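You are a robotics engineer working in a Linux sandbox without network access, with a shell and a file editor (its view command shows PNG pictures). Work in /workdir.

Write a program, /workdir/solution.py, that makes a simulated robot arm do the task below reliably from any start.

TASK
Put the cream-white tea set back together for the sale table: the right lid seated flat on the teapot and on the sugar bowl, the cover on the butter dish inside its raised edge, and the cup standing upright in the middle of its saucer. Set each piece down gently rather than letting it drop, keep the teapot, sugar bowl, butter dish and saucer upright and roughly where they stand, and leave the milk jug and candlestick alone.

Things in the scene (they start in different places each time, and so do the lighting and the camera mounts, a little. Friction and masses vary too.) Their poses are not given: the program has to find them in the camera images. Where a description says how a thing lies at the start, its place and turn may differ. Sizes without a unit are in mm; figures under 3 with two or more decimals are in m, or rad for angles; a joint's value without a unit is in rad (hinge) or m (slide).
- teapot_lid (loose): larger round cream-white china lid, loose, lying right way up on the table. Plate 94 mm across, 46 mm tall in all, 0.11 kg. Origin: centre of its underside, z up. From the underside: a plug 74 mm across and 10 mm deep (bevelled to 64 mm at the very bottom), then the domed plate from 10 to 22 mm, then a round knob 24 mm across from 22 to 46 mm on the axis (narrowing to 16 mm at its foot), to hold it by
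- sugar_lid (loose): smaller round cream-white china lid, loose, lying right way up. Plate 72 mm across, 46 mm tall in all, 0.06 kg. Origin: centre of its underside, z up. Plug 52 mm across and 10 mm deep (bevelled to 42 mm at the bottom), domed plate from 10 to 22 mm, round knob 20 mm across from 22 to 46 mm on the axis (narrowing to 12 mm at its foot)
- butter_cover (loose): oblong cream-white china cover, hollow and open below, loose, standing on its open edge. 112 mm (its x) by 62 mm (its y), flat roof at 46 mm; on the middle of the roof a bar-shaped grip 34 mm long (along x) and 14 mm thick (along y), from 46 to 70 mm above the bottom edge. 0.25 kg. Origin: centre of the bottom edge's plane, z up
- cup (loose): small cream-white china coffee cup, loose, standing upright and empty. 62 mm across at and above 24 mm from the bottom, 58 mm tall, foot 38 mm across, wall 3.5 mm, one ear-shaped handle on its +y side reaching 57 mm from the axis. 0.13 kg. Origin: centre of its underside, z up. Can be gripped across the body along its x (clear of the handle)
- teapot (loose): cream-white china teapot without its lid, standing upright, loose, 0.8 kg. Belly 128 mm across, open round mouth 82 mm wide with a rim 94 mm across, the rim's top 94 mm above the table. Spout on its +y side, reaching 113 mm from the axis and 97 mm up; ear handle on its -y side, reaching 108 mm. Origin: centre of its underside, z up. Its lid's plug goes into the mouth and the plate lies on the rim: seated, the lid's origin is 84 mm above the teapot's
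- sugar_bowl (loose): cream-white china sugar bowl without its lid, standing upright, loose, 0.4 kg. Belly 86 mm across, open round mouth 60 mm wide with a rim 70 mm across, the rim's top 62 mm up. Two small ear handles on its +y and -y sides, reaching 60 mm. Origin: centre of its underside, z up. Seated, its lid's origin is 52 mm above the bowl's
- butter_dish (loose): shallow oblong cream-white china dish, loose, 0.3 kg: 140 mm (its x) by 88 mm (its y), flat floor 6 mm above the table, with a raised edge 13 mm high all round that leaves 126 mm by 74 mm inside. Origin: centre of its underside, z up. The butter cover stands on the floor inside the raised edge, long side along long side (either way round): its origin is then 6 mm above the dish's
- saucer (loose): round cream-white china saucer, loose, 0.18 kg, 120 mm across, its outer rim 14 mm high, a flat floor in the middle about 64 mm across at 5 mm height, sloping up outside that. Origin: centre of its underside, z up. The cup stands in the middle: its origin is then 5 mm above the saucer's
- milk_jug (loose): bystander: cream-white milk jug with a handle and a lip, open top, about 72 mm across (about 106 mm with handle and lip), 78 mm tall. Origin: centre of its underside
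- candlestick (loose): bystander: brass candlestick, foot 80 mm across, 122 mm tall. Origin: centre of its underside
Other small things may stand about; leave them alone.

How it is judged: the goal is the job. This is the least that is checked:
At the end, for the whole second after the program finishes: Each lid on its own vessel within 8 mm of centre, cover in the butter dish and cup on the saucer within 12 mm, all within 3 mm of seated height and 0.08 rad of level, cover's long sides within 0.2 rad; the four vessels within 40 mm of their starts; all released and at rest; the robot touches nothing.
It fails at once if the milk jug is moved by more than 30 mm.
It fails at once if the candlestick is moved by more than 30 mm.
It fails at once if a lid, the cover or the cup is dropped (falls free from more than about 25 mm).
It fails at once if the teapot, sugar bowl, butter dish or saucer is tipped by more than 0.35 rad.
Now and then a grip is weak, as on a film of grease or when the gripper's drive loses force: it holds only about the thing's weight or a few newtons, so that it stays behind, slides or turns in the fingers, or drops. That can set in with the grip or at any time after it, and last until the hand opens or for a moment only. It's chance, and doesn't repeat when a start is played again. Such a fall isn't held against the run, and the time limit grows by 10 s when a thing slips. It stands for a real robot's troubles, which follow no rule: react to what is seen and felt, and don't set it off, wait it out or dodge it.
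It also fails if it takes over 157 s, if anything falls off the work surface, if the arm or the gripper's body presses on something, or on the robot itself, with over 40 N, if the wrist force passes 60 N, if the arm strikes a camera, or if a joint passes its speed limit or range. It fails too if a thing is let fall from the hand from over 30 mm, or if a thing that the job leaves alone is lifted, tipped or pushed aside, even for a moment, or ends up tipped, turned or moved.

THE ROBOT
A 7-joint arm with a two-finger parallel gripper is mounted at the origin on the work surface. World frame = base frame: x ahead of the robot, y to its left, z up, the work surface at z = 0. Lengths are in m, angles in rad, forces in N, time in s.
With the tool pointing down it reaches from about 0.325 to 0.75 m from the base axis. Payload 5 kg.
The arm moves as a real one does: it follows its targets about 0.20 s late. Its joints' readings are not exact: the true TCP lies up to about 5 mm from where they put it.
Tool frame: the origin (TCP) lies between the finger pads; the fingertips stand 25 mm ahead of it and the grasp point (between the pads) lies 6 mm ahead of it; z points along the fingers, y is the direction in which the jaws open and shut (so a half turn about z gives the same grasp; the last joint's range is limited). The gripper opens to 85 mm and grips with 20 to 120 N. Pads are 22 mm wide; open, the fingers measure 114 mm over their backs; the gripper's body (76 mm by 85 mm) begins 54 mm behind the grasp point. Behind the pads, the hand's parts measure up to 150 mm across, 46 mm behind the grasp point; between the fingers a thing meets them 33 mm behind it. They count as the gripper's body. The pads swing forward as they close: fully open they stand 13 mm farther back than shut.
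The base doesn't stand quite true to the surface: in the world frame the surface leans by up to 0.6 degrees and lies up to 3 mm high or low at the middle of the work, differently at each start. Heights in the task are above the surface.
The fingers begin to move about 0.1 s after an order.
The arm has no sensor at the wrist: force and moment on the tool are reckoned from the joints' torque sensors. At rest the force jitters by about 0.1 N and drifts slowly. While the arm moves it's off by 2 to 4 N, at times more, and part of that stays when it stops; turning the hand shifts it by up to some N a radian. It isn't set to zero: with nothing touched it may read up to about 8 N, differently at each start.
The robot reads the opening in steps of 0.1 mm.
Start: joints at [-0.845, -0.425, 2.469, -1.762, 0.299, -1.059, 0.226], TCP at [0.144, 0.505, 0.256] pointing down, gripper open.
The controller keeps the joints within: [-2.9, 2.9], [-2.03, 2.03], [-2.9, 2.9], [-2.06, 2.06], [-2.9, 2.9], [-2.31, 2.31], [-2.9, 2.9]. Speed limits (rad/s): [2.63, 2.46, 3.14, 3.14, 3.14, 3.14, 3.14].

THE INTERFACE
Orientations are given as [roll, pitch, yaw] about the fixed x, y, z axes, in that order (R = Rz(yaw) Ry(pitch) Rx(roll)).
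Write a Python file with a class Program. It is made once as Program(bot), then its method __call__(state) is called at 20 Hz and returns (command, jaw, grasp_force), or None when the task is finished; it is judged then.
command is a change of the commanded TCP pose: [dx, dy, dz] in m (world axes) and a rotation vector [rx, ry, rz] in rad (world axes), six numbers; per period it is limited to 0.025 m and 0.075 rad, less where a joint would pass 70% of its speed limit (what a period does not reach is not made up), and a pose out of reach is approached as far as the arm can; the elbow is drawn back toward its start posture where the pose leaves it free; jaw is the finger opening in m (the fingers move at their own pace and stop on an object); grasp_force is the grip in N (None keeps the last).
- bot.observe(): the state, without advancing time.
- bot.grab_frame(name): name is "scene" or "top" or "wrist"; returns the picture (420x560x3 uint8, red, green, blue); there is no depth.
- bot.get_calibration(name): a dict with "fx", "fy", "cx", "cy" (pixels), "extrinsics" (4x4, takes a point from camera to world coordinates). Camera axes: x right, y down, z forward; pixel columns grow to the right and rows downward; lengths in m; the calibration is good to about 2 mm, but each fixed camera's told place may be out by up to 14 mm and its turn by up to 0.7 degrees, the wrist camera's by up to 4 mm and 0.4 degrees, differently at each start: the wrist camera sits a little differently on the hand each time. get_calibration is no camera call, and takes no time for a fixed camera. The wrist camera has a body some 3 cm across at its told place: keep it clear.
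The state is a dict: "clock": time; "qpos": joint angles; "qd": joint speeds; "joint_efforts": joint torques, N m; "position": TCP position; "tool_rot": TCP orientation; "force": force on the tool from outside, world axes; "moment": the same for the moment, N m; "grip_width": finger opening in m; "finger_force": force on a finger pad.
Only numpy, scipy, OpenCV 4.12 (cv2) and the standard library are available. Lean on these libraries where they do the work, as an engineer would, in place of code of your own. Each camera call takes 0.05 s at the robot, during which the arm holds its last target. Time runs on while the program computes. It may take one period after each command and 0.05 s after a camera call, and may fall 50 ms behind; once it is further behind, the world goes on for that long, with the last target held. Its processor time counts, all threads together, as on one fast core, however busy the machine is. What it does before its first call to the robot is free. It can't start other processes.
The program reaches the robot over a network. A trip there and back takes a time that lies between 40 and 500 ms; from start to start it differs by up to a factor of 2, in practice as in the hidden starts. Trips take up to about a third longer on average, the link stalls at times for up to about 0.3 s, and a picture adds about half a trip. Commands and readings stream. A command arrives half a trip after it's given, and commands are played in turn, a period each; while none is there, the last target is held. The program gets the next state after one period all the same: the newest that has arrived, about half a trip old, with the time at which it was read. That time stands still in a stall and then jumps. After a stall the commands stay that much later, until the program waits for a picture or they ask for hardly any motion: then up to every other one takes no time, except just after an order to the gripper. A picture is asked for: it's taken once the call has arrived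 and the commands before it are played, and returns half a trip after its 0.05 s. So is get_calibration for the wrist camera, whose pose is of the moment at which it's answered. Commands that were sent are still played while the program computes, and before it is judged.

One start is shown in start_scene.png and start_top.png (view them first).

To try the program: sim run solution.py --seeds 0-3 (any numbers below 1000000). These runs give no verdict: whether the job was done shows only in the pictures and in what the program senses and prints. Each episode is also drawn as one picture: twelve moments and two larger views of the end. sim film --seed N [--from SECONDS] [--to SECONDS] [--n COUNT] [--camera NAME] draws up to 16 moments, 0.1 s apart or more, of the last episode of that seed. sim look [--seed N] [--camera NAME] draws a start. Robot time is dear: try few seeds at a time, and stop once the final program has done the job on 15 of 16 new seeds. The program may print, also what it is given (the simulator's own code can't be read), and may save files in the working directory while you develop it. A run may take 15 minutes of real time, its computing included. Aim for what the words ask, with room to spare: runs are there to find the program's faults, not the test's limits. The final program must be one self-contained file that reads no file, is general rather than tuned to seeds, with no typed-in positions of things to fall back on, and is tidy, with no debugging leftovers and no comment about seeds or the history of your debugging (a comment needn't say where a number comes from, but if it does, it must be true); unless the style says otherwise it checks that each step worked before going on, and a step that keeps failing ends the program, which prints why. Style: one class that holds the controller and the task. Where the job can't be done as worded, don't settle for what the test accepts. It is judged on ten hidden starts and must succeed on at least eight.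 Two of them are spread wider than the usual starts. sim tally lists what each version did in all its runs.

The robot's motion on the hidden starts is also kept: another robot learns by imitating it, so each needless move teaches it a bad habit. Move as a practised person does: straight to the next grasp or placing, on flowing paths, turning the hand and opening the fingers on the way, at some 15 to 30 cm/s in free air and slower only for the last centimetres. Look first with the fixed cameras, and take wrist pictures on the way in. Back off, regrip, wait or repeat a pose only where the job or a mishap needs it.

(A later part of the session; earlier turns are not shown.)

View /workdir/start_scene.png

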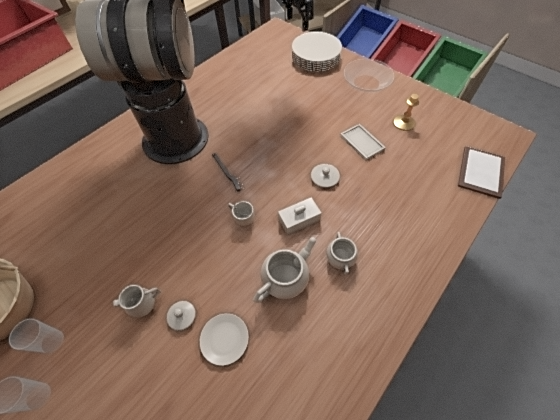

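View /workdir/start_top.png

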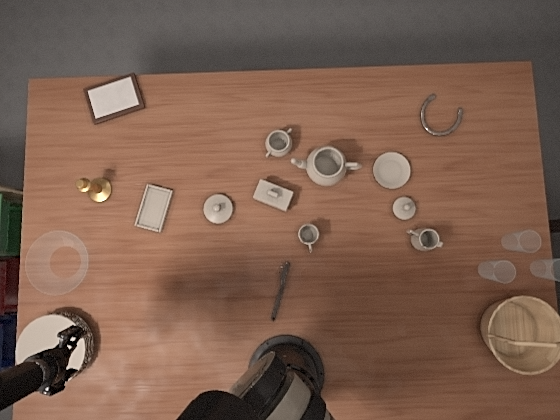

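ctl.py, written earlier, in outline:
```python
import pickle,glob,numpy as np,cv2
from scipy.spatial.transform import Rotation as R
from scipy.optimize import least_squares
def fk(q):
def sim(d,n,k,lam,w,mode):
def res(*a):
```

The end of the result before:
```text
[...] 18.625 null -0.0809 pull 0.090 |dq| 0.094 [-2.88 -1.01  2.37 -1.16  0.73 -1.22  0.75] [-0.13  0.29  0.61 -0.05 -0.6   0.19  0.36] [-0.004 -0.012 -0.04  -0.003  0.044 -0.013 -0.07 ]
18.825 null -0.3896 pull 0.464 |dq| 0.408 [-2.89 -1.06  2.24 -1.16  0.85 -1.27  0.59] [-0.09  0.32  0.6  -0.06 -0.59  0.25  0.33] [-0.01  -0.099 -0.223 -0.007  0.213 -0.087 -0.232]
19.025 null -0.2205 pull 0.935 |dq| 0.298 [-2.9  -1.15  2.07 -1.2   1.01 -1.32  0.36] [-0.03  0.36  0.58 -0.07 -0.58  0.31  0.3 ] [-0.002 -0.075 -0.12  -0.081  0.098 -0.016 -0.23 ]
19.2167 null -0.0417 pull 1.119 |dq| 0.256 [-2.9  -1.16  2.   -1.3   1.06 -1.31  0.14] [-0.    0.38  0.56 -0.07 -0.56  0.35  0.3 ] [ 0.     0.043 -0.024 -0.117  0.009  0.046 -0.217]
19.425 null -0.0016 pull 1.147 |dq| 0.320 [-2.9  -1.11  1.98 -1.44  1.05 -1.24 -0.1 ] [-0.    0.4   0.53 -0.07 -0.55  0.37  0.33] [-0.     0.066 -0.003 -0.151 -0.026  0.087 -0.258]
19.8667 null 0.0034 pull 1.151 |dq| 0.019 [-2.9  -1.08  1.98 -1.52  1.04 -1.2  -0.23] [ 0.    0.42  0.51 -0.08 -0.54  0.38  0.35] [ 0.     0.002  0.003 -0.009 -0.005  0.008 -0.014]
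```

```bash
cd /workdir; cat > reach.py <<'E'
from ctl import *
from scipy.optimize import minimize
for d in D:
  for p in d['pics']:
    if p['tag']=='rest':
        k=p['k'];c=d['log'][k-3][1];s=p['st']['position'];print('r,az cmd',np.array([np.hypot(*c[:2]),np.arctan2(c[1],c[0])]),'got',np.array([np.hypot(*s[:2]),np.arctan2(s[1],s[0])]),(s-c)*1000)
for z in (0.045,0.08,0.13,0.17,0.22):
  row=[]
  for r in (0.34,0.36,0.38,0.4,0.45,0.5,0.55,0.6,0.65,0.7,0.74):
    def con(q):
        p,Rm,_=fk(np.r_[-2.9,q,0]);return [np.hypot(*p[:2])-r,p[2]-z,Rm[0,2],Rm[1,2]]
    def az(q):
        p=fk(np.r_[-2.9,q,0])[0];return np.arctan2(p[1],p[0])
    o=minimize(az,[-1.1,2,-1.6,1,-1.2],constraints=dict(type='eq',fun=con),bounds=[(-l,l) for l in LIM[1:6]],method='SLSQP')
    row.append('%.2f:%.2f(%.1f)%s'%(r,o.fun,o.x[1],'' if o.success else 'X'))
  print(z,*row)
E
python3 reach.py
```

```text
r,az cmd [0.5036 0.4227] got [0.5037 0.4238] [-0.1254  0.5526  0.2292]
r,az cmd [0.6524 0.4205] got [0.6527 0.4215] [0.0146 0.6638 1.0305]
r,az cmd [0.5869 0.2231] got [0.587  0.2237] [0.0206 0.4131 0.2388]
r,az cmd [ 0.6828 -0.019 ] got [ 0.6831 -0.0175] [0.2388 0.996  0.7177]
r,az cmd [ 0.4706 -0.1427] got [ 0.4707 -0.1434] [ 0.0228 -0.3455 -0.1535]
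r,az cmd [ 0.7097 -0.2782] got [ 0.7099 -0.2772] [0.4072 0.5882 1.5481]
r,az cmd [ 0.6952 -0.5947] got [ 0.6678 -0.5669] [-12.5508  30.8425  -0.9723]
r,az cmd [ 0.5308 -0.7026] got [ 0.5015 -0.6727] [-12.8347  30.5071  -1.2054]
r,az cmd [ 0.6242 -0.8627] got [ 0.5639 -0.8045] [-14.9212  67.8045   3.8224]
r,az cmd [0.6018 0.5932] got [0.6015 0.5938] [-0.4927  0.1517  0.1742]
r,az cmd [0.5264 0.4079] got [0.5265 0.4083] [ 0.0558  0.2009 -0.1788]
r,az cmd [0.6377 0.1469] got [0.6375 0.1483] [-0.3071  0.8369  0.1071]
r,az cmd [0.4692 0.0275] got [0.4693 0.0275] [ 0.053   0.0056 -0.0406]
r,az cmd [ 0.6892 -0.1796] got [ 0.6892 -0.1777] [0.252  1.3206 0.4822]
r,az cmd [ 0.4084 -0.2391] got [ 0.4484 -0.2371] [39.0229 -8.5597  7.8703]
r,az cmd [ 0.5308 -0.3433] got [ 0.5703 -0.3351] [38.7497 -8.897   7.7501]
r,az cmd [ 0.6397 -0.4471] got [ 0.6785 -0.4333] [39.0312 -8.33    8.0057]
r,az cmd [ 0.6392 -0.8136] got [ 0.6025 -0.7092] [18.153  72.1815 10.5014]
0.045 0.34:-0.67(1.1)X 0.36:-0.67(1.2)X 0.38:-0.69(1.2)X 0.40:-0.70(1.2)X 0.45:-0.85(1.9) 0.50:-0.80(1.9) 0.55:-0.73(1.9) 0.60:-0.66(1.9) 0.65:-0.57(1.9) 0.70:-0.47(2.0) 0.74:-0.38(2.1)
0.08 0.34:-0.63(1.1)X 0.36:-0.64(1.1)X 0.38:-0.64(1.1)X 0.40:-0.65(1.1)X 0.45:-0.87(2.0) 0.50:-0.81(2.0) 0.55:-0.74(1.9) 0.60:-0.66(1.9) 0.65:-0.58(2.0) 0.70:-0.47(2.0) 0.74:-0.37(2.1)
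0.13 0.34:-0.57(1.0)X 0.36:-0.58(1.0)X 0.38:-0.58(1.0)X 0.40:-0.60(1.0) 0.45:-0.92(2.0) 0.50:-0.84(2.0) 0.55:-0.76(2.0) 0.60:-0.67(2.0) 0.65:-0.58(2.0) 0.70:-0.47(2.0) 0.74:-0.36(2.1)
0.17 0.34:-0.52(0.9)X 0.36:-0.52(0.9)X 0.38:-0.56(0.9) 0.40:-0.76(1.3) 0.45:-0.98(2.1) 0.50:-0.87(2.0) 0.55:-0.77(2.0) 0.60:-0.68(2.0) 0.65:-0.58(2.0) 0.70:-0.46(2.0) 0.74:-0.35(2.1)
0.22 0.34:-0.51(0.9)X 0.36:-0.62(1.0) 0.38:-0.82(1.3) 0.40:-1.00(1.6) 0.45:-1.08(2.1) 0.50:-0.92(2.0) 0.55:-0.80(2.0) 0.60:-0.69(2.0) 0.65:-0.58(2.0) 0.70:-0.45(2.1) 0.74:-0.32(2.2)
```

```bash
cd /workdir; cat > reach.py <<'E'
from ctl import *
from scipy.optimize import fsolve
for z in (0.05,0.08,0.13,0.17,0.22):
  row=[]
  for q3 in (2.9,2.7,2.5,2.3,2.1,1.9,1.7,1.5,1.2,0.9,0.6,0.3):
    def con(x):
        p,Rm,_=fk(np.r_[0,x[0],q3,-2.06,x[1],x[2],0]);return [p[2]-z,Rm[0,2],Rm[1,2]]
    if q3==2.9:x=[-.5,.2,-.7]
    x,_,ok,_=fsolve(con,x,full_output=True);p=fk(np.r_[0,x[0],q3,-2.06,x[1],x[2],0])[0]
    row.append('%.1f:%.3f(%.1f)%s'%(q3,np.hypot(*p[:2]),x[0],'' if ok==1 else 'X'))
  print(z,*row)
D0=[pickle.load(open(f,'rb')) for f in sorted(glob.glob('data/p0*'))]
im=np.full((700,1200,3),255,np.uint8)
for d in D0:
        f=cv2.GaussianBlur(d['top'].astype(np.float32),(0,0),0.7)
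        f=(f[...,0]-f[...,1])/(f[...,0]+f[...,1]+10)
        m=cv2.morphologyEx((f<0.06).astype(np.uint8),cv2.MORPH_OPEN,np.ones((7,7),np.uint8))
        n,l,stt,cen=cv2.connectedComponentsWithStats(m)
        c=d['top_cal'];E=c['extrinsics'];P=[]
        for i in range(1,n):
            r=E[:3,:3]@[(cen[i,0]-c['cx'])/c['fx'],(cen[i,1]-c['cy'])/c['fy'],1]
            p=E[:3,3]+r*(0.03-E[2,3])/r[2]
            if 0.33<np.hypot(*p[:2])<0.78 and p[0]>0.2 and 100<stt[i,4]<3000:P.append((np.hypot(*p[:2]),np.arctan2(p[1],p[0]),stt[i,4]))
        print(' '.join('%.2f/%.2f/%d'%p for p in sorted(P)))
E
python3 reach.py
```

```text
0.05 2.9:0.477(-0.7) 2.7:0.466(-0.7) 2.5:0.456(-0.8) 2.3:0.448(-1.0) 2.1:0.444(-1.2) 1.9:0.441(-1.4) 1.7:0.438(-1.7) 1.5:0.434(-1.9) 1.2:0.425(-2.1) 0.9:0.413(-2.3) 0.6:0.400(-2.3) 0.3:0.393(-2.4)
0.08 2.9:0.479(-0.6) 2.7:0.472(-0.7) 2.5:0.462(-0.8) 2.3:0.453(-0.9) 2.1:0.446(-1.1) 1.9:0.440(-1.3) 1.7:0.436(-1.5) 1.5:0.430(-1.8) 1.2:0.420(-2.0) 0.9:0.406(-2.2) 0.6:0.391(-2.3) 0.3:0.380(-2.3)
0.13 2.9:0.475(-0.5) 2.7:0.474(-0.5) 2.5:0.469(-0.6) 2.3:0.459(-0.7) 2.1:0.447(-0.9) 1.9:0.437(-1.1) 1.7:0.429(-1.3) 1.5:0.422(-1.6) 1.2:0.408(-1.9) 0.9:0.392(-2.0) 0.6:0.372(-2.1) 0.3:0.351(-2.2)
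0.17 2.9:0.467(-0.3) 2.7:0.470(-0.4) 2.5:0.468(-0.5) 2.3:0.461(-0.6) 2.1:0.448(-0.7) 1.9:0.434(-0.9) 1.7:0.422(-1.2) 1.5:0.412(-1.4) 1.2:0.396(-1.7) 0.9:0.377(-1.9) 0.6:0.354(-2.0) 0.3:0.326(-2.1)
0.22 2.9:0.451(-0.2) 2.7:0.459(-0.2) 2.5:0.461(-0.3) 2.3:0.459(-0.3) 2.1:0.449(-0.5) 1.9:0.431(-0.6) 1.7:0.412(-0.9) 1.5:0.396(-1.2) 1.2:0.376(-1.5) 0.9:0.354(-1.8) 0.6:0.328(-1.9) 0.3:0.303(-1.9)
0.47/-0.14/355 0.50/0.42/670 0.53/-0.70/632 0.59/0.22/243 0.61/-0.84/132 0.64/-0.88/169 0.65/0.42/1015 0.68/-0.02/424 0.70/-0.60/1104 0.71/-0.28/1104
0.43/0.35/363 0.46/-0.73/299 0.50/-0.15/623 0.55/0.62/664 0.62/0.12/1004 0.64/-0.92/341 0.65/-0.66/1131 0.68/0.64/378 0.73/-0.09/909
0.47/0.21/611 0.48/0.53/343 0.59/-0.10/631 0.60/-0.42/569 0.62/0.12/944 0.62/-0.83/101 0.66/0.70/203 0.71/-0.66/1021
0.41/-0.24/340 0.47/0.03/174 0.53/0.41/584 0.53/-0.34/615 0.60/0.59/368 0.64/0.15/1026 0.64/-0.45/943 0.64/-0.81/284 0.69/-0.18/1004
0.50/-0.74/669 0.52/0.05/565 0.54/-0.21/139 0.57/0.57/305 0.67/0.73/298 0.69/0.17/902 0.69/-0.66/1063 0.70/-0.24/912
0.43/-0.76/375 0.44/-0.18/671 0.46/0.42/630 0.46/0.76/200 0.62/-0.59/1050 0.62/0.22/1069 0.66/-0.92/197 0.66/-0.11/241 0.67/0.69/702
0.54/0.01/574 0.55/-0.68/637 0.59/0.53/313 0.68/0.28/916 0.69/0.71/918 0.71/-0.56/1072
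0.45/-0.29/695 0.47/0.43/281 0.51/-0.53/631 0.56/0.64/375 0.56/1.09/357 0.59/0.16/1102 0.65/-0.79/167 0.68/-0.49/1198 0.68/-0.05/488 0.69/-0.83/211 0.69/0.66/1071
0.48/0.15/624 0.52/-0.38/354 0.53/0.47/260 0.54/-0.84/673 0.66/-0.19/351 0.66/0.25/998 0.69/0.57/1099 0.69/-0.90/126 0.72/-0.63/1066
0.44/-0.75/654 0.50/0.74/602 0.55/0.48/980 0.56/0.24/319 0.59/-0.01/172 0.67/-0.44/1026 0.73/0.13/643
0.50/0.23/589 0.51/-0.02/555 0.57/0.63/284 0.67/-0.23/924 0.67/-0.85/177 0.68/0.04/1009 0.70/-0.53/909
0.43/0.44/176 0.46/-0.23/589 0.50/-0.89/674 0.54/0.16/310 0.64/0.06/377 0.64/0.60/980 0.64/-1.05/103 0.65/-0.70/973 0.66/-0.17/1005
0.42/-0.26/185 0.43/-0.73/359 0.50/0.82/649 0.51/0.23/657 0.55/-0.32/995 0.64/-0.61/1083 0.66/0.10/372 0.66/-0.90/114 0.73/0.66/1133
0.49/0.64/147 0.50/0.28/605 0.51/-0.57/353 0.52/-0.31/666 0.63/-0.18/249 0.67/0.16/670 0.69/-0.53/975 0.69/0.71/1173
0.42/0.20/645 0.50/0.48/630 0.53/-0.10/341 0.58/-0.61/166 0.69/0.72/350 0.69/-0.28/571 0.69/-0.55/1014 0.70/0.27/1085
0.43/0.82/114 0.45/0.44/601 0.48/0.01/302 0.57/-0.43/672 0.62/0.25/250 0.65/0.54/1029 0.70/-0.34/970 0.71/-0.14/411
```

```bash
cd /workdir; cat > ctl3.py <<'E'
from ctl import D,LIM,AX,LK,np,cv2,least_squares
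q0=np.array([-0.845,-0.425,2.469,-1.762,0.299,-1.059,0.226])
def fk(q):
    r=np.eye(3);p=np.zeros(3);A=np.zeros((7,3));O=np.zeros((7,3))
    for i in range(7):
        A[i]=r@AX[i];O[i]=p
        r=r@cv2.Rodrigues(AX[i]*q[i])[0];p=p+r@LK[i]
    d=p-O
    return p,r*[-1,-1,1.],np.array([A[:,1]*d[:,2]-A[:,2]*d[:,1],A[:,2]*d[:,0]-A[:,0]*d[:,2],A[:,0]*d[:,1]-A[:,1]*d[:,0],*A.T])
def step(q,c,x,n=3):
    k,lam,m0,pw,wr=x[:5];b=np.exp(np.r_[0,x[5:11]])
    P,Rm,J=fk(q);Pt=P+c[:3];Rt=cv2.Rodrigues(c[3:])[0]@Rm;S=np.array([1,1,1,wr,wr,wr])
    for it in range(n):
        if it:P,Rm,J=fk(q)
        J=J*S[:,None];e=np.r_[Pt-P,cv2.Rodrigues(Rt@Rm.T)[0].ravel()]*S
        w=b.copy()
        for _ in range(2):
            Ji=(w[:,None]*J.T)@np.linalg.inv((J*w)@J.T+lam**2*np.eye(6));dq=Ji@e
            if _==0:w=b*np.where(dq*q>0,np.clip((LIM-abs(q))/m0,1e-4,1)**pw,1)
        if it==0:
            z=k*(q0-q);nn=np.linalg.svd(J)[2][-1];dq+=nn*(nn@z)
        q=np.clip(q+dq,-LIM,LIM)
    return q
def res(x):
    r=[]
    for d in D:
        q=q0.copy();i=0;pp,yy=d['st']['position'],d['st']['tool_rot'][2]
        for p in d['pics']:
            if p['tag']!='rest':continue
            while i<p['k']-1:
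                _,P,y=d['log'][i];q=step(q,np.r_[P-pp,0,0,y-yy],x);pp,yy=P,y;i+=1
            r.append(q-p['st']['qpos']);q=p['st']['qpos'].copy()
    return np.array(r)
if __name__=='__main__':
    from multiprocessing import Pool
    def f(x0):
        o=least_squares(lambda x:np.r_[res(x).ravel(),x[5:]*0.01],np.r_[x0,np.zeros(6)],x_scale=[.002,.01,.1,.5,.2]+[.5]*6,max_nfev=25,loss='soft_l1',f_scale=0.02)
        return o.cost,o.x,res(o.x)
    O=Pool(4).map(f,[[.001,.03,.3,1,1],[.001,.01,.2,2,.3],[.001,.02,.5,1,.5],[0.003,.05,.15,1,1]])
    for o in O:print(o[:2])
    print(min(O,key=lambda o:o[0])[2])
E
time OMP_NUM_THREADS=1 python3 ctl3.py
```

```text
(np.float64(0.022034918829814572), array([ 0.0057,  0.0152,  0.2036,  1.7472,  0.8281, -0.385 , -1.1499,  0.7484, -0.3864, -0.2083, -0.7043]))
(np.float64(0.03548280931702739), array([ 0.0013,  0.0129,  0.1735,  1.9055,  0.3442,  0.024 , -0.1492,  0.0725, -0.1266,  0.0149,  0.0129]))
(np.float64(0.023233584042877536), array([ 0.0053,  0.0162,  0.2447,  1.3259,  0.6993, -0.0038, -0.7588,  0.5645, -0.5813, -0.0977, -0.5072]))
(np.float64(0.022195928235696966), array([ 0.0057,  0.0167,  0.1974,  1.7786,  0.823 , -0.3354, -1.0968,  0.7002, -0.3984, -0.1945, -0.6647]))
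[[-0.0138  0.016   0.0304 -0.0034 -0.0297  0.0063  0.0319]
 [ 0.0074 -0.0064 -0.0171  0.0003  0.0157 -0.001  -0.0117]
 [ 0.0041 -0.0002 -0.0056 -0.001   0.0023 -0.0005 -0.0022]
 [ 0.0314 -0.0591 -0.1317  0.0087  0.1293 -0.0334 -0.0787]
 [ 0.0158 -0.0094 -0.0278  0.0033  0.0242 -0.005  -0.0278]
 [-0.0001 -0.0027 -0.0006 -0.0009 -0.0009  0.0013  0.0003]
 [-0.0016  0.0177  0.0209 -0.0073 -0.0188  0.0047  0.0214]
 [-0.0024 -0.0572 -0.0542  0.0092  0.0572 -0.0511 -0.0502]
 [-0.0016  0.0246  0.0214  0.0002 -0.023   0.0041 -0.0025]
 [ 0.0106 -0.0106 -0.0258  0.0011  0.0235 -0.0034 -0.0201]
 [-0.0029  0.0033  0.0061 -0.001  -0.005  -0.0006  0.0059]
 [ 0.0063 -0.01   -0.0207  0.0023  0.0194 -0.0046 -0.0154]
 [ 0.0015  0.0026  0.0009 -0.0012 -0.0009  0.0007  0.0014]
 [ 0.0288 -0.035  -0.0957  0.0035  0.0901 -0.0133 -0.0565]
 [ 0.0015  0.0054 -0.016   0.0025 -0.0134  0.0075 -0.0103]
 [ 0.0011 -0.0046 -0.0089  0.0048  0.0056 -0.0038 -0.0038]
 [-0.0026  0.0031  0.0078 -0.0006 -0.0078  0.0024  0.0052]
 [-0.0016  0.015   0.0162 -0.0009 -0.0144 -0.022   0.004 ]]

real	2m11.057s
user	7m15.554s
sys	0m0.353s
```

```bash
cd /workdir; cat > ctl4.py <<'E'
from ctl3 import D,LIM,np,cv2,least_squares,fk,q0
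def step(q,c,x,mode,n=2):
    k,lam,m0,pw,wr=x[:5];pwt=np.r_[x[5:7],1,1,x[7:10]]
    P,Rm,J=fk(q);Pt=P+c[:3];Rt=cv2.Rodrigues(c[3:])[0]@Rm;S=np.array([1,1,1,wr,wr,wr])
    for it in range(n):
        if it:P,Rm,J=fk(q)
        J=J*S[:,None];e=np.r_[Pt-P,cv2.Rodrigues(Rt@Rm.T)[0].ravel()]*S
        wl=np.clip((LIM-abs(q))/m0,1e-4,1)**pw
        nn=np.linalg.svd(J)[2][-1]
        z=k*pwt*(q0-q)*(it==0)
        if mode==1:z=z*wl.min()
        dq=J.T@np.linalg.solve(J@J.T+lam**2*np.eye(6),e)+nn*(nn@z)
        w=np.where(dq*q>0,wl,1) if mode!=3 else wl
        dq=(w[:,None]*J.T)@np.linalg.solve((J*w)@J.T+lam**2*np.eye(6),e)
        dq+=nn*(nn@z)/(nn@(nn/(wl if mode==2 else w)))
        q=np.clip(q+dq,-LIM,LIM)
    return q
def res(x,mode):
    r=[]
    for d in D:
        q=q0.copy();i=0;pp,yy=d['st']['position'],d['st']['tool_rot'][2]
        for p in d['pics']:
            if p['tag']!='rest':continue
            while i<p['k']-1:
                _,P,y=d['log'][i];q=step(q,np.r_[P-pp,0,0,y-yy],x,mode);pp,yy=P,y;i+=1
            r.append(q-p['st']['qpos']);q=p['st']['qpos'].copy()
    return np.array(r)
if __name__=='__main__':
    from multiprocessing import Pool
    def f(mode):
        o=least_squares(lambda x:res(x,mode).ravel(),[.03,.015,.2,1.7,.6,0,1,1,1,0],x_scale=[.01,.01,.1,.5,.2]+[.5]*5,max_nfev=25,loss='soft_l1',f_scale=0.02)
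        return o.cost,o.x,res(o.x,mode)
    O=Pool(4).map(f,range(4))
    for o in O:print(o[:2])
    print(min(O,key=lambda o:o[0])[2])
E
time OMP_NUM_THREADS=1 python3 ctl4.py
```

```text
(np.float64(0.0022615798185284795), array([ 0.0102,  0.0274,  0.2964,  1.5511,  0.6318, -0.1087,  3.6887,  0.0486,  0.8533, -0.2347]))
(np.float64(0.0011275123840454036), array([ 0.017 ,  0.0179,  0.2137,  1.6173,  0.5794,  0.1054, -0.0875,  2.7012,  3.7335,  0.1388]))
(np.float64(0.0028165410391746653), array([ 0.0126,  0.0312,  0.3084,  1.5247,  0.6388, -0.1729,  1.8817,  0.6815,  1.2568, -0.0781]))
(np.float64(0.012654133780782275), array([0.0176, 0.0174, 0.0021, 1.316 , 0.7247, 0.1616, 0.9356, 0.7109, 0.9839, 0.0021]))
[[-0.003   0.0038  0.0062 -0.0013 -0.0066  0.0016  0.0072]
 [-0.0011 -0.0009  0.0022  0.0001 -0.0014  0.0001  0.0009]
 [ 0.0024  0.0018 -0.0012 -0.0013 -0.0018  0.0004  0.0014]
 [-0.0004  0.0009  0.002  -0.0023 -0.0025  0.0022  0.0014]
 [ 0.0013  0.0001 -0.0023  0.0035  0.0033 -0.0039 -0.004 ]
 [-0.0018 -0.001   0.0048 -0.0016 -0.0059  0.002   0.0032]
 [-0.0016 -0.0052 -0.0127  0.0007  0.0095 -0.0028  0.0078]
 [ 0.0021 -0.002  -0.0026 -0.0001  0.0012 -0.0011 -0.0006]
 [-0.0016  0.0033  0.0003  0.0027 -0.0002  0.0052 -0.0236]
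 [ 0.0016 -0.0012 -0.0039 -0.0005  0.003   0.0009 -0.0026]
 [ 0.0037  0.0002 -0.0051 -0.0011  0.0037 -0.0008 -0.003 ]
 [-0.0016 -0.0006  0.0012  0.0009 -0.0015 -0.0001  0.0005]
 [ 0.0021 -0.0007 -0.0026 -0.0004  0.0035 -0.0012 -0.0034]
 [-0.0037  0.0017  0.007  -0.0011 -0.0072  0.0018  0.0046]
 [-0.0023  0.01    0.0012  0.0025 -0.0048 -0.0081 -0.012 ]
 [ 0.0004 -0.0011 -0.0012  0.0023  0.0013 -0.0015 -0.0016]
 [ 0.0002 -0.0017 -0.0031 -0.0003  0.0028 -0.0006 -0.0013]
 [-0.0016 -0.0061 -0.0091  0.      0.0092 -0.0022 -0.0161]]

real	1m31.235s
user	5m50.088s
sys	0m0.250s
```

```bash
cd /workdir; cat > flip.py <<'E'
from ctl4 import *
from scipy.interpolate import CubicSpline
X={0:[0.0102,  0.0274,  0.2964,  1.5511,  0.6318, -0.1087,  3.6887,  0.0486,  0.8533, -0.2347],1:[0.017 ,  0.0179,  0.2137,  1.6173,  0.5794,  0.1054, -0.0875,  2.7012,  3.7335,  0.1388],2:[0.0126,  0.0312,  0.3084,  1.5247,  0.6388, -0.1729,  1.8817,  0.6815,  1.2568, -0.0781]}
def go(q,pts,mode,v=0.25,hold=0):
    pts=np.array(pts,float);s=np.r_[0,np.cumsum(np.linalg.norm(np.diff(pts[:,:3],axis=0),axis=1))]
    cs=CubicSpline(s,pts,bc_type='natural');n=int(s[-1]/v*20);Q=[]
    for p in cs(np.r_[np.linspace(0,s[-1],n),[s[-1]]*hold]):
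        P,Rm,_=fk(q);c,sn=np.cos(p[3]),np.sin(p[3]);Rt=np.array([[c,sn,0],[sn,-c,0],[0,0,-1]])
        q=step(q,np.r_[p[:3]-P,cv2.Rodrigues(Rt@Rm.T)[0].ravel()],X[mode],mode);Q.append(q)
    return np.array(Q),s[-1]
pol=lambda r,a,z,y:[r*np.cos(a),r*np.sin(a),z,y]
if __name__=='__main__':
 for r,a,z in [(.4,.8,.35),(.35,.8,.35),(.35,.8,.42),(.3,.8,.4),(.35,.4,.4),(.3,.4,.45),(.4,.5,.45)]:
  for az in (.6,0,-.6):
    for mode in (0,):
        Q,L=go(q0,[pol(.525,1.293,.256,1.293),pol(r,a,z,a),pol(.5,az,.16,az)],mode)
        print((r,a,z),az,mode,'L %.2f'%L,'maxq2 %.2f'%Q[:,1].max(),Q[-1].round(2),'vmax',(abs(np.diff(Q,axis=0)).max(0)*20).round(1))
E
python3 flip.py
```

```text
(0.4, 0.8, 0.35) 0.6 0 L 0.51 maxq2 0.36 [-1.66 -0.48  2.72 -1.95  0.28 -0.76  0.29] vmax [1.8 3.  2.5 0.7 2.5 1.3 3.3]
(0.4, 0.8, 0.35) 0 0 L 0.68 maxq2 0.35 [-2.34 -0.46  2.84 -1.95  0.19 -0.76  0.39] vmax [1.4 2.4 2.1 0.5 2.  1.1 2.7]
(0.4, 0.8, 0.35) -0.6 0 L 0.89 maxq2 0.38 [-2.87 -0.48  2.73 -1.95  0.27 -0.76  0.31] vmax [1.4 2.3 2.1 0.5 1.9 1.  2.5]
(0.35, 0.8, 0.35) 0.6 0 L 0.54 maxq2 0.43 [-1.77 -0.45  2.89 -1.95  0.16 -0.77  0.43] vmax [2.2 3.5 3.3 0.9 2.9 1.4 4. ]
(0.35, 0.8, 0.35) 0 0 L 0.69 maxq2 0.41 [-2.36 -0.45  2.88 -1.95  0.17 -0.77  0.42] vmax [1.9 2.9 3.5 0.7 2.5 1.  2.9]
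(0.35, 0.8, 0.35) -0.6 0 L 0.88 maxq2 0.52 [-2.87 -0.48  2.73 -1.95  0.27 -0.76  0.31] vmax [1.9 2.7 3.1 0.7 2.4 1.  2.9]
(0.35, 0.8, 0.42) 0.6 0 L 0.63 maxq2 0.64 [-1.69 -0.47  2.76 -1.95  0.25 -0.76  0.33] vmax [2.  3.4 2.7 0.7 2.8 1.7 3.7]
(0.35, 0.8, 0.42) 0 0 L 0.76 maxq2 0.74 [-2.35 -0.45  2.85 -1.95  0.19 -0.76  0.4 ] vmax [2.8 2.9 2.4 0.6 2.4 2.1 3. ]
(0.35, 0.8, 0.42) -0.6 0 L 0.94 maxq2 0.73 [-2.87 -0.48  2.73 -1.95  0.27 -0.76  0.31] vmax [3.1 2.6 2.  0.6 2.1 2.2 2.8]
(0.3, 0.8, 0.4) 0.6 0 L 0.65 maxq2 0.76 [-1.78 -0.45  2.89 -1.95  0.15 -0.77  0.43] vmax [2.4 3.3 3.7 1.  2.8 1.8 3.6]
(0.3, 0.8, 0.4) 0 0 L 0.76 maxq2 0.76 [-2.37 -0.45  2.88 -1.95  0.16 -0.77  0.42] vmax [2.3 3.  3.2 0.8 2.6 2.  3. ]
(0.3, 0.8, 0.4) -0.6 0 L 0.92 maxq2 0.74 [-2.88 -0.48  2.75 -1.95  0.26 -0.76  0.32] vmax [5.8 6.3 2.7 0.7 2.5 5.9 6.2]
(0.35, 0.4, 0.4) 0.6 0 L 0.73 maxq2 0.76 [-1.74 -0.46  2.84 -1.95  0.19 -0.76  0.39] vmax [2.7 3.3 3.8 0.9 2.7 1.8 4.3]
(0.35, 0.4, 0.4) 0 0 L 0.76 maxq2 0.75 [-2.29 -0.47  2.76 -1.95  0.25 -0.76  0.33] vmax [2.3 3.2 2.8 0.7 2.6 2.  3.7]
(0.35, 0.4, 0.4) -0.6 0 L 0.92 maxq2 0.65 [-2.87 -0.48  2.72 -1.95  0.28 -0.76  0.3 ] vmax [1.7 2.6 3.3 0.6 2.3 1.1 2.6]
(0.3, 0.4, 0.45) 0.6 0 L 0.81 maxq2 1.14 [-1.77 -0.45  2.89 -1.95  0.16 -0.77  0.43] vmax [3.7 4.  4.7 0.9 3.  3.  4.2]
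(0.3, 0.4, 0.45) 0 0 L 0.84 maxq2 0.93 [-2.33 -0.46  2.83 -1.95  0.2  -0.76  0.38] vmax [2.7 3.4 3.7 0.8 3.  2.5 3.6]
(0.3, 0.4, 0.45) -0.6 0 L 0.97 maxq2 1.02 [-2.87 -0.48  2.73 -1.95  0.27 -0.76  0.3 ] vmax [3.  3.  3.2 0.8 2.6 2.3 3. ]
(0.4, 0.5, 0.45) 0.6 0 L 0.73 maxq2 0.43 [-1.59 -0.53  2.59 -1.95  0.39 -0.77  0.18] vmax [1.9 2.8 3.  0.6 2.4 1.5 3.2]
(0.4, 0.5, 0.45) 0 0 L 0.80 maxq2 0.45 [-0.74  0.45  1.15 -2.06 -0.51 -0.95  0.69] vmax [4.4 2.5 4.9 0.4 2.1 1.2 2.5]
(0.4, 0.5, 0.45) -0.6 0 L 0.98 maxq2 0.44 [-2.82 -0.51  2.64 -1.95  0.34 -0.77  0.23] vmax [1.4 2.  1.6 0.4 1.6 1.1 2.2]
```

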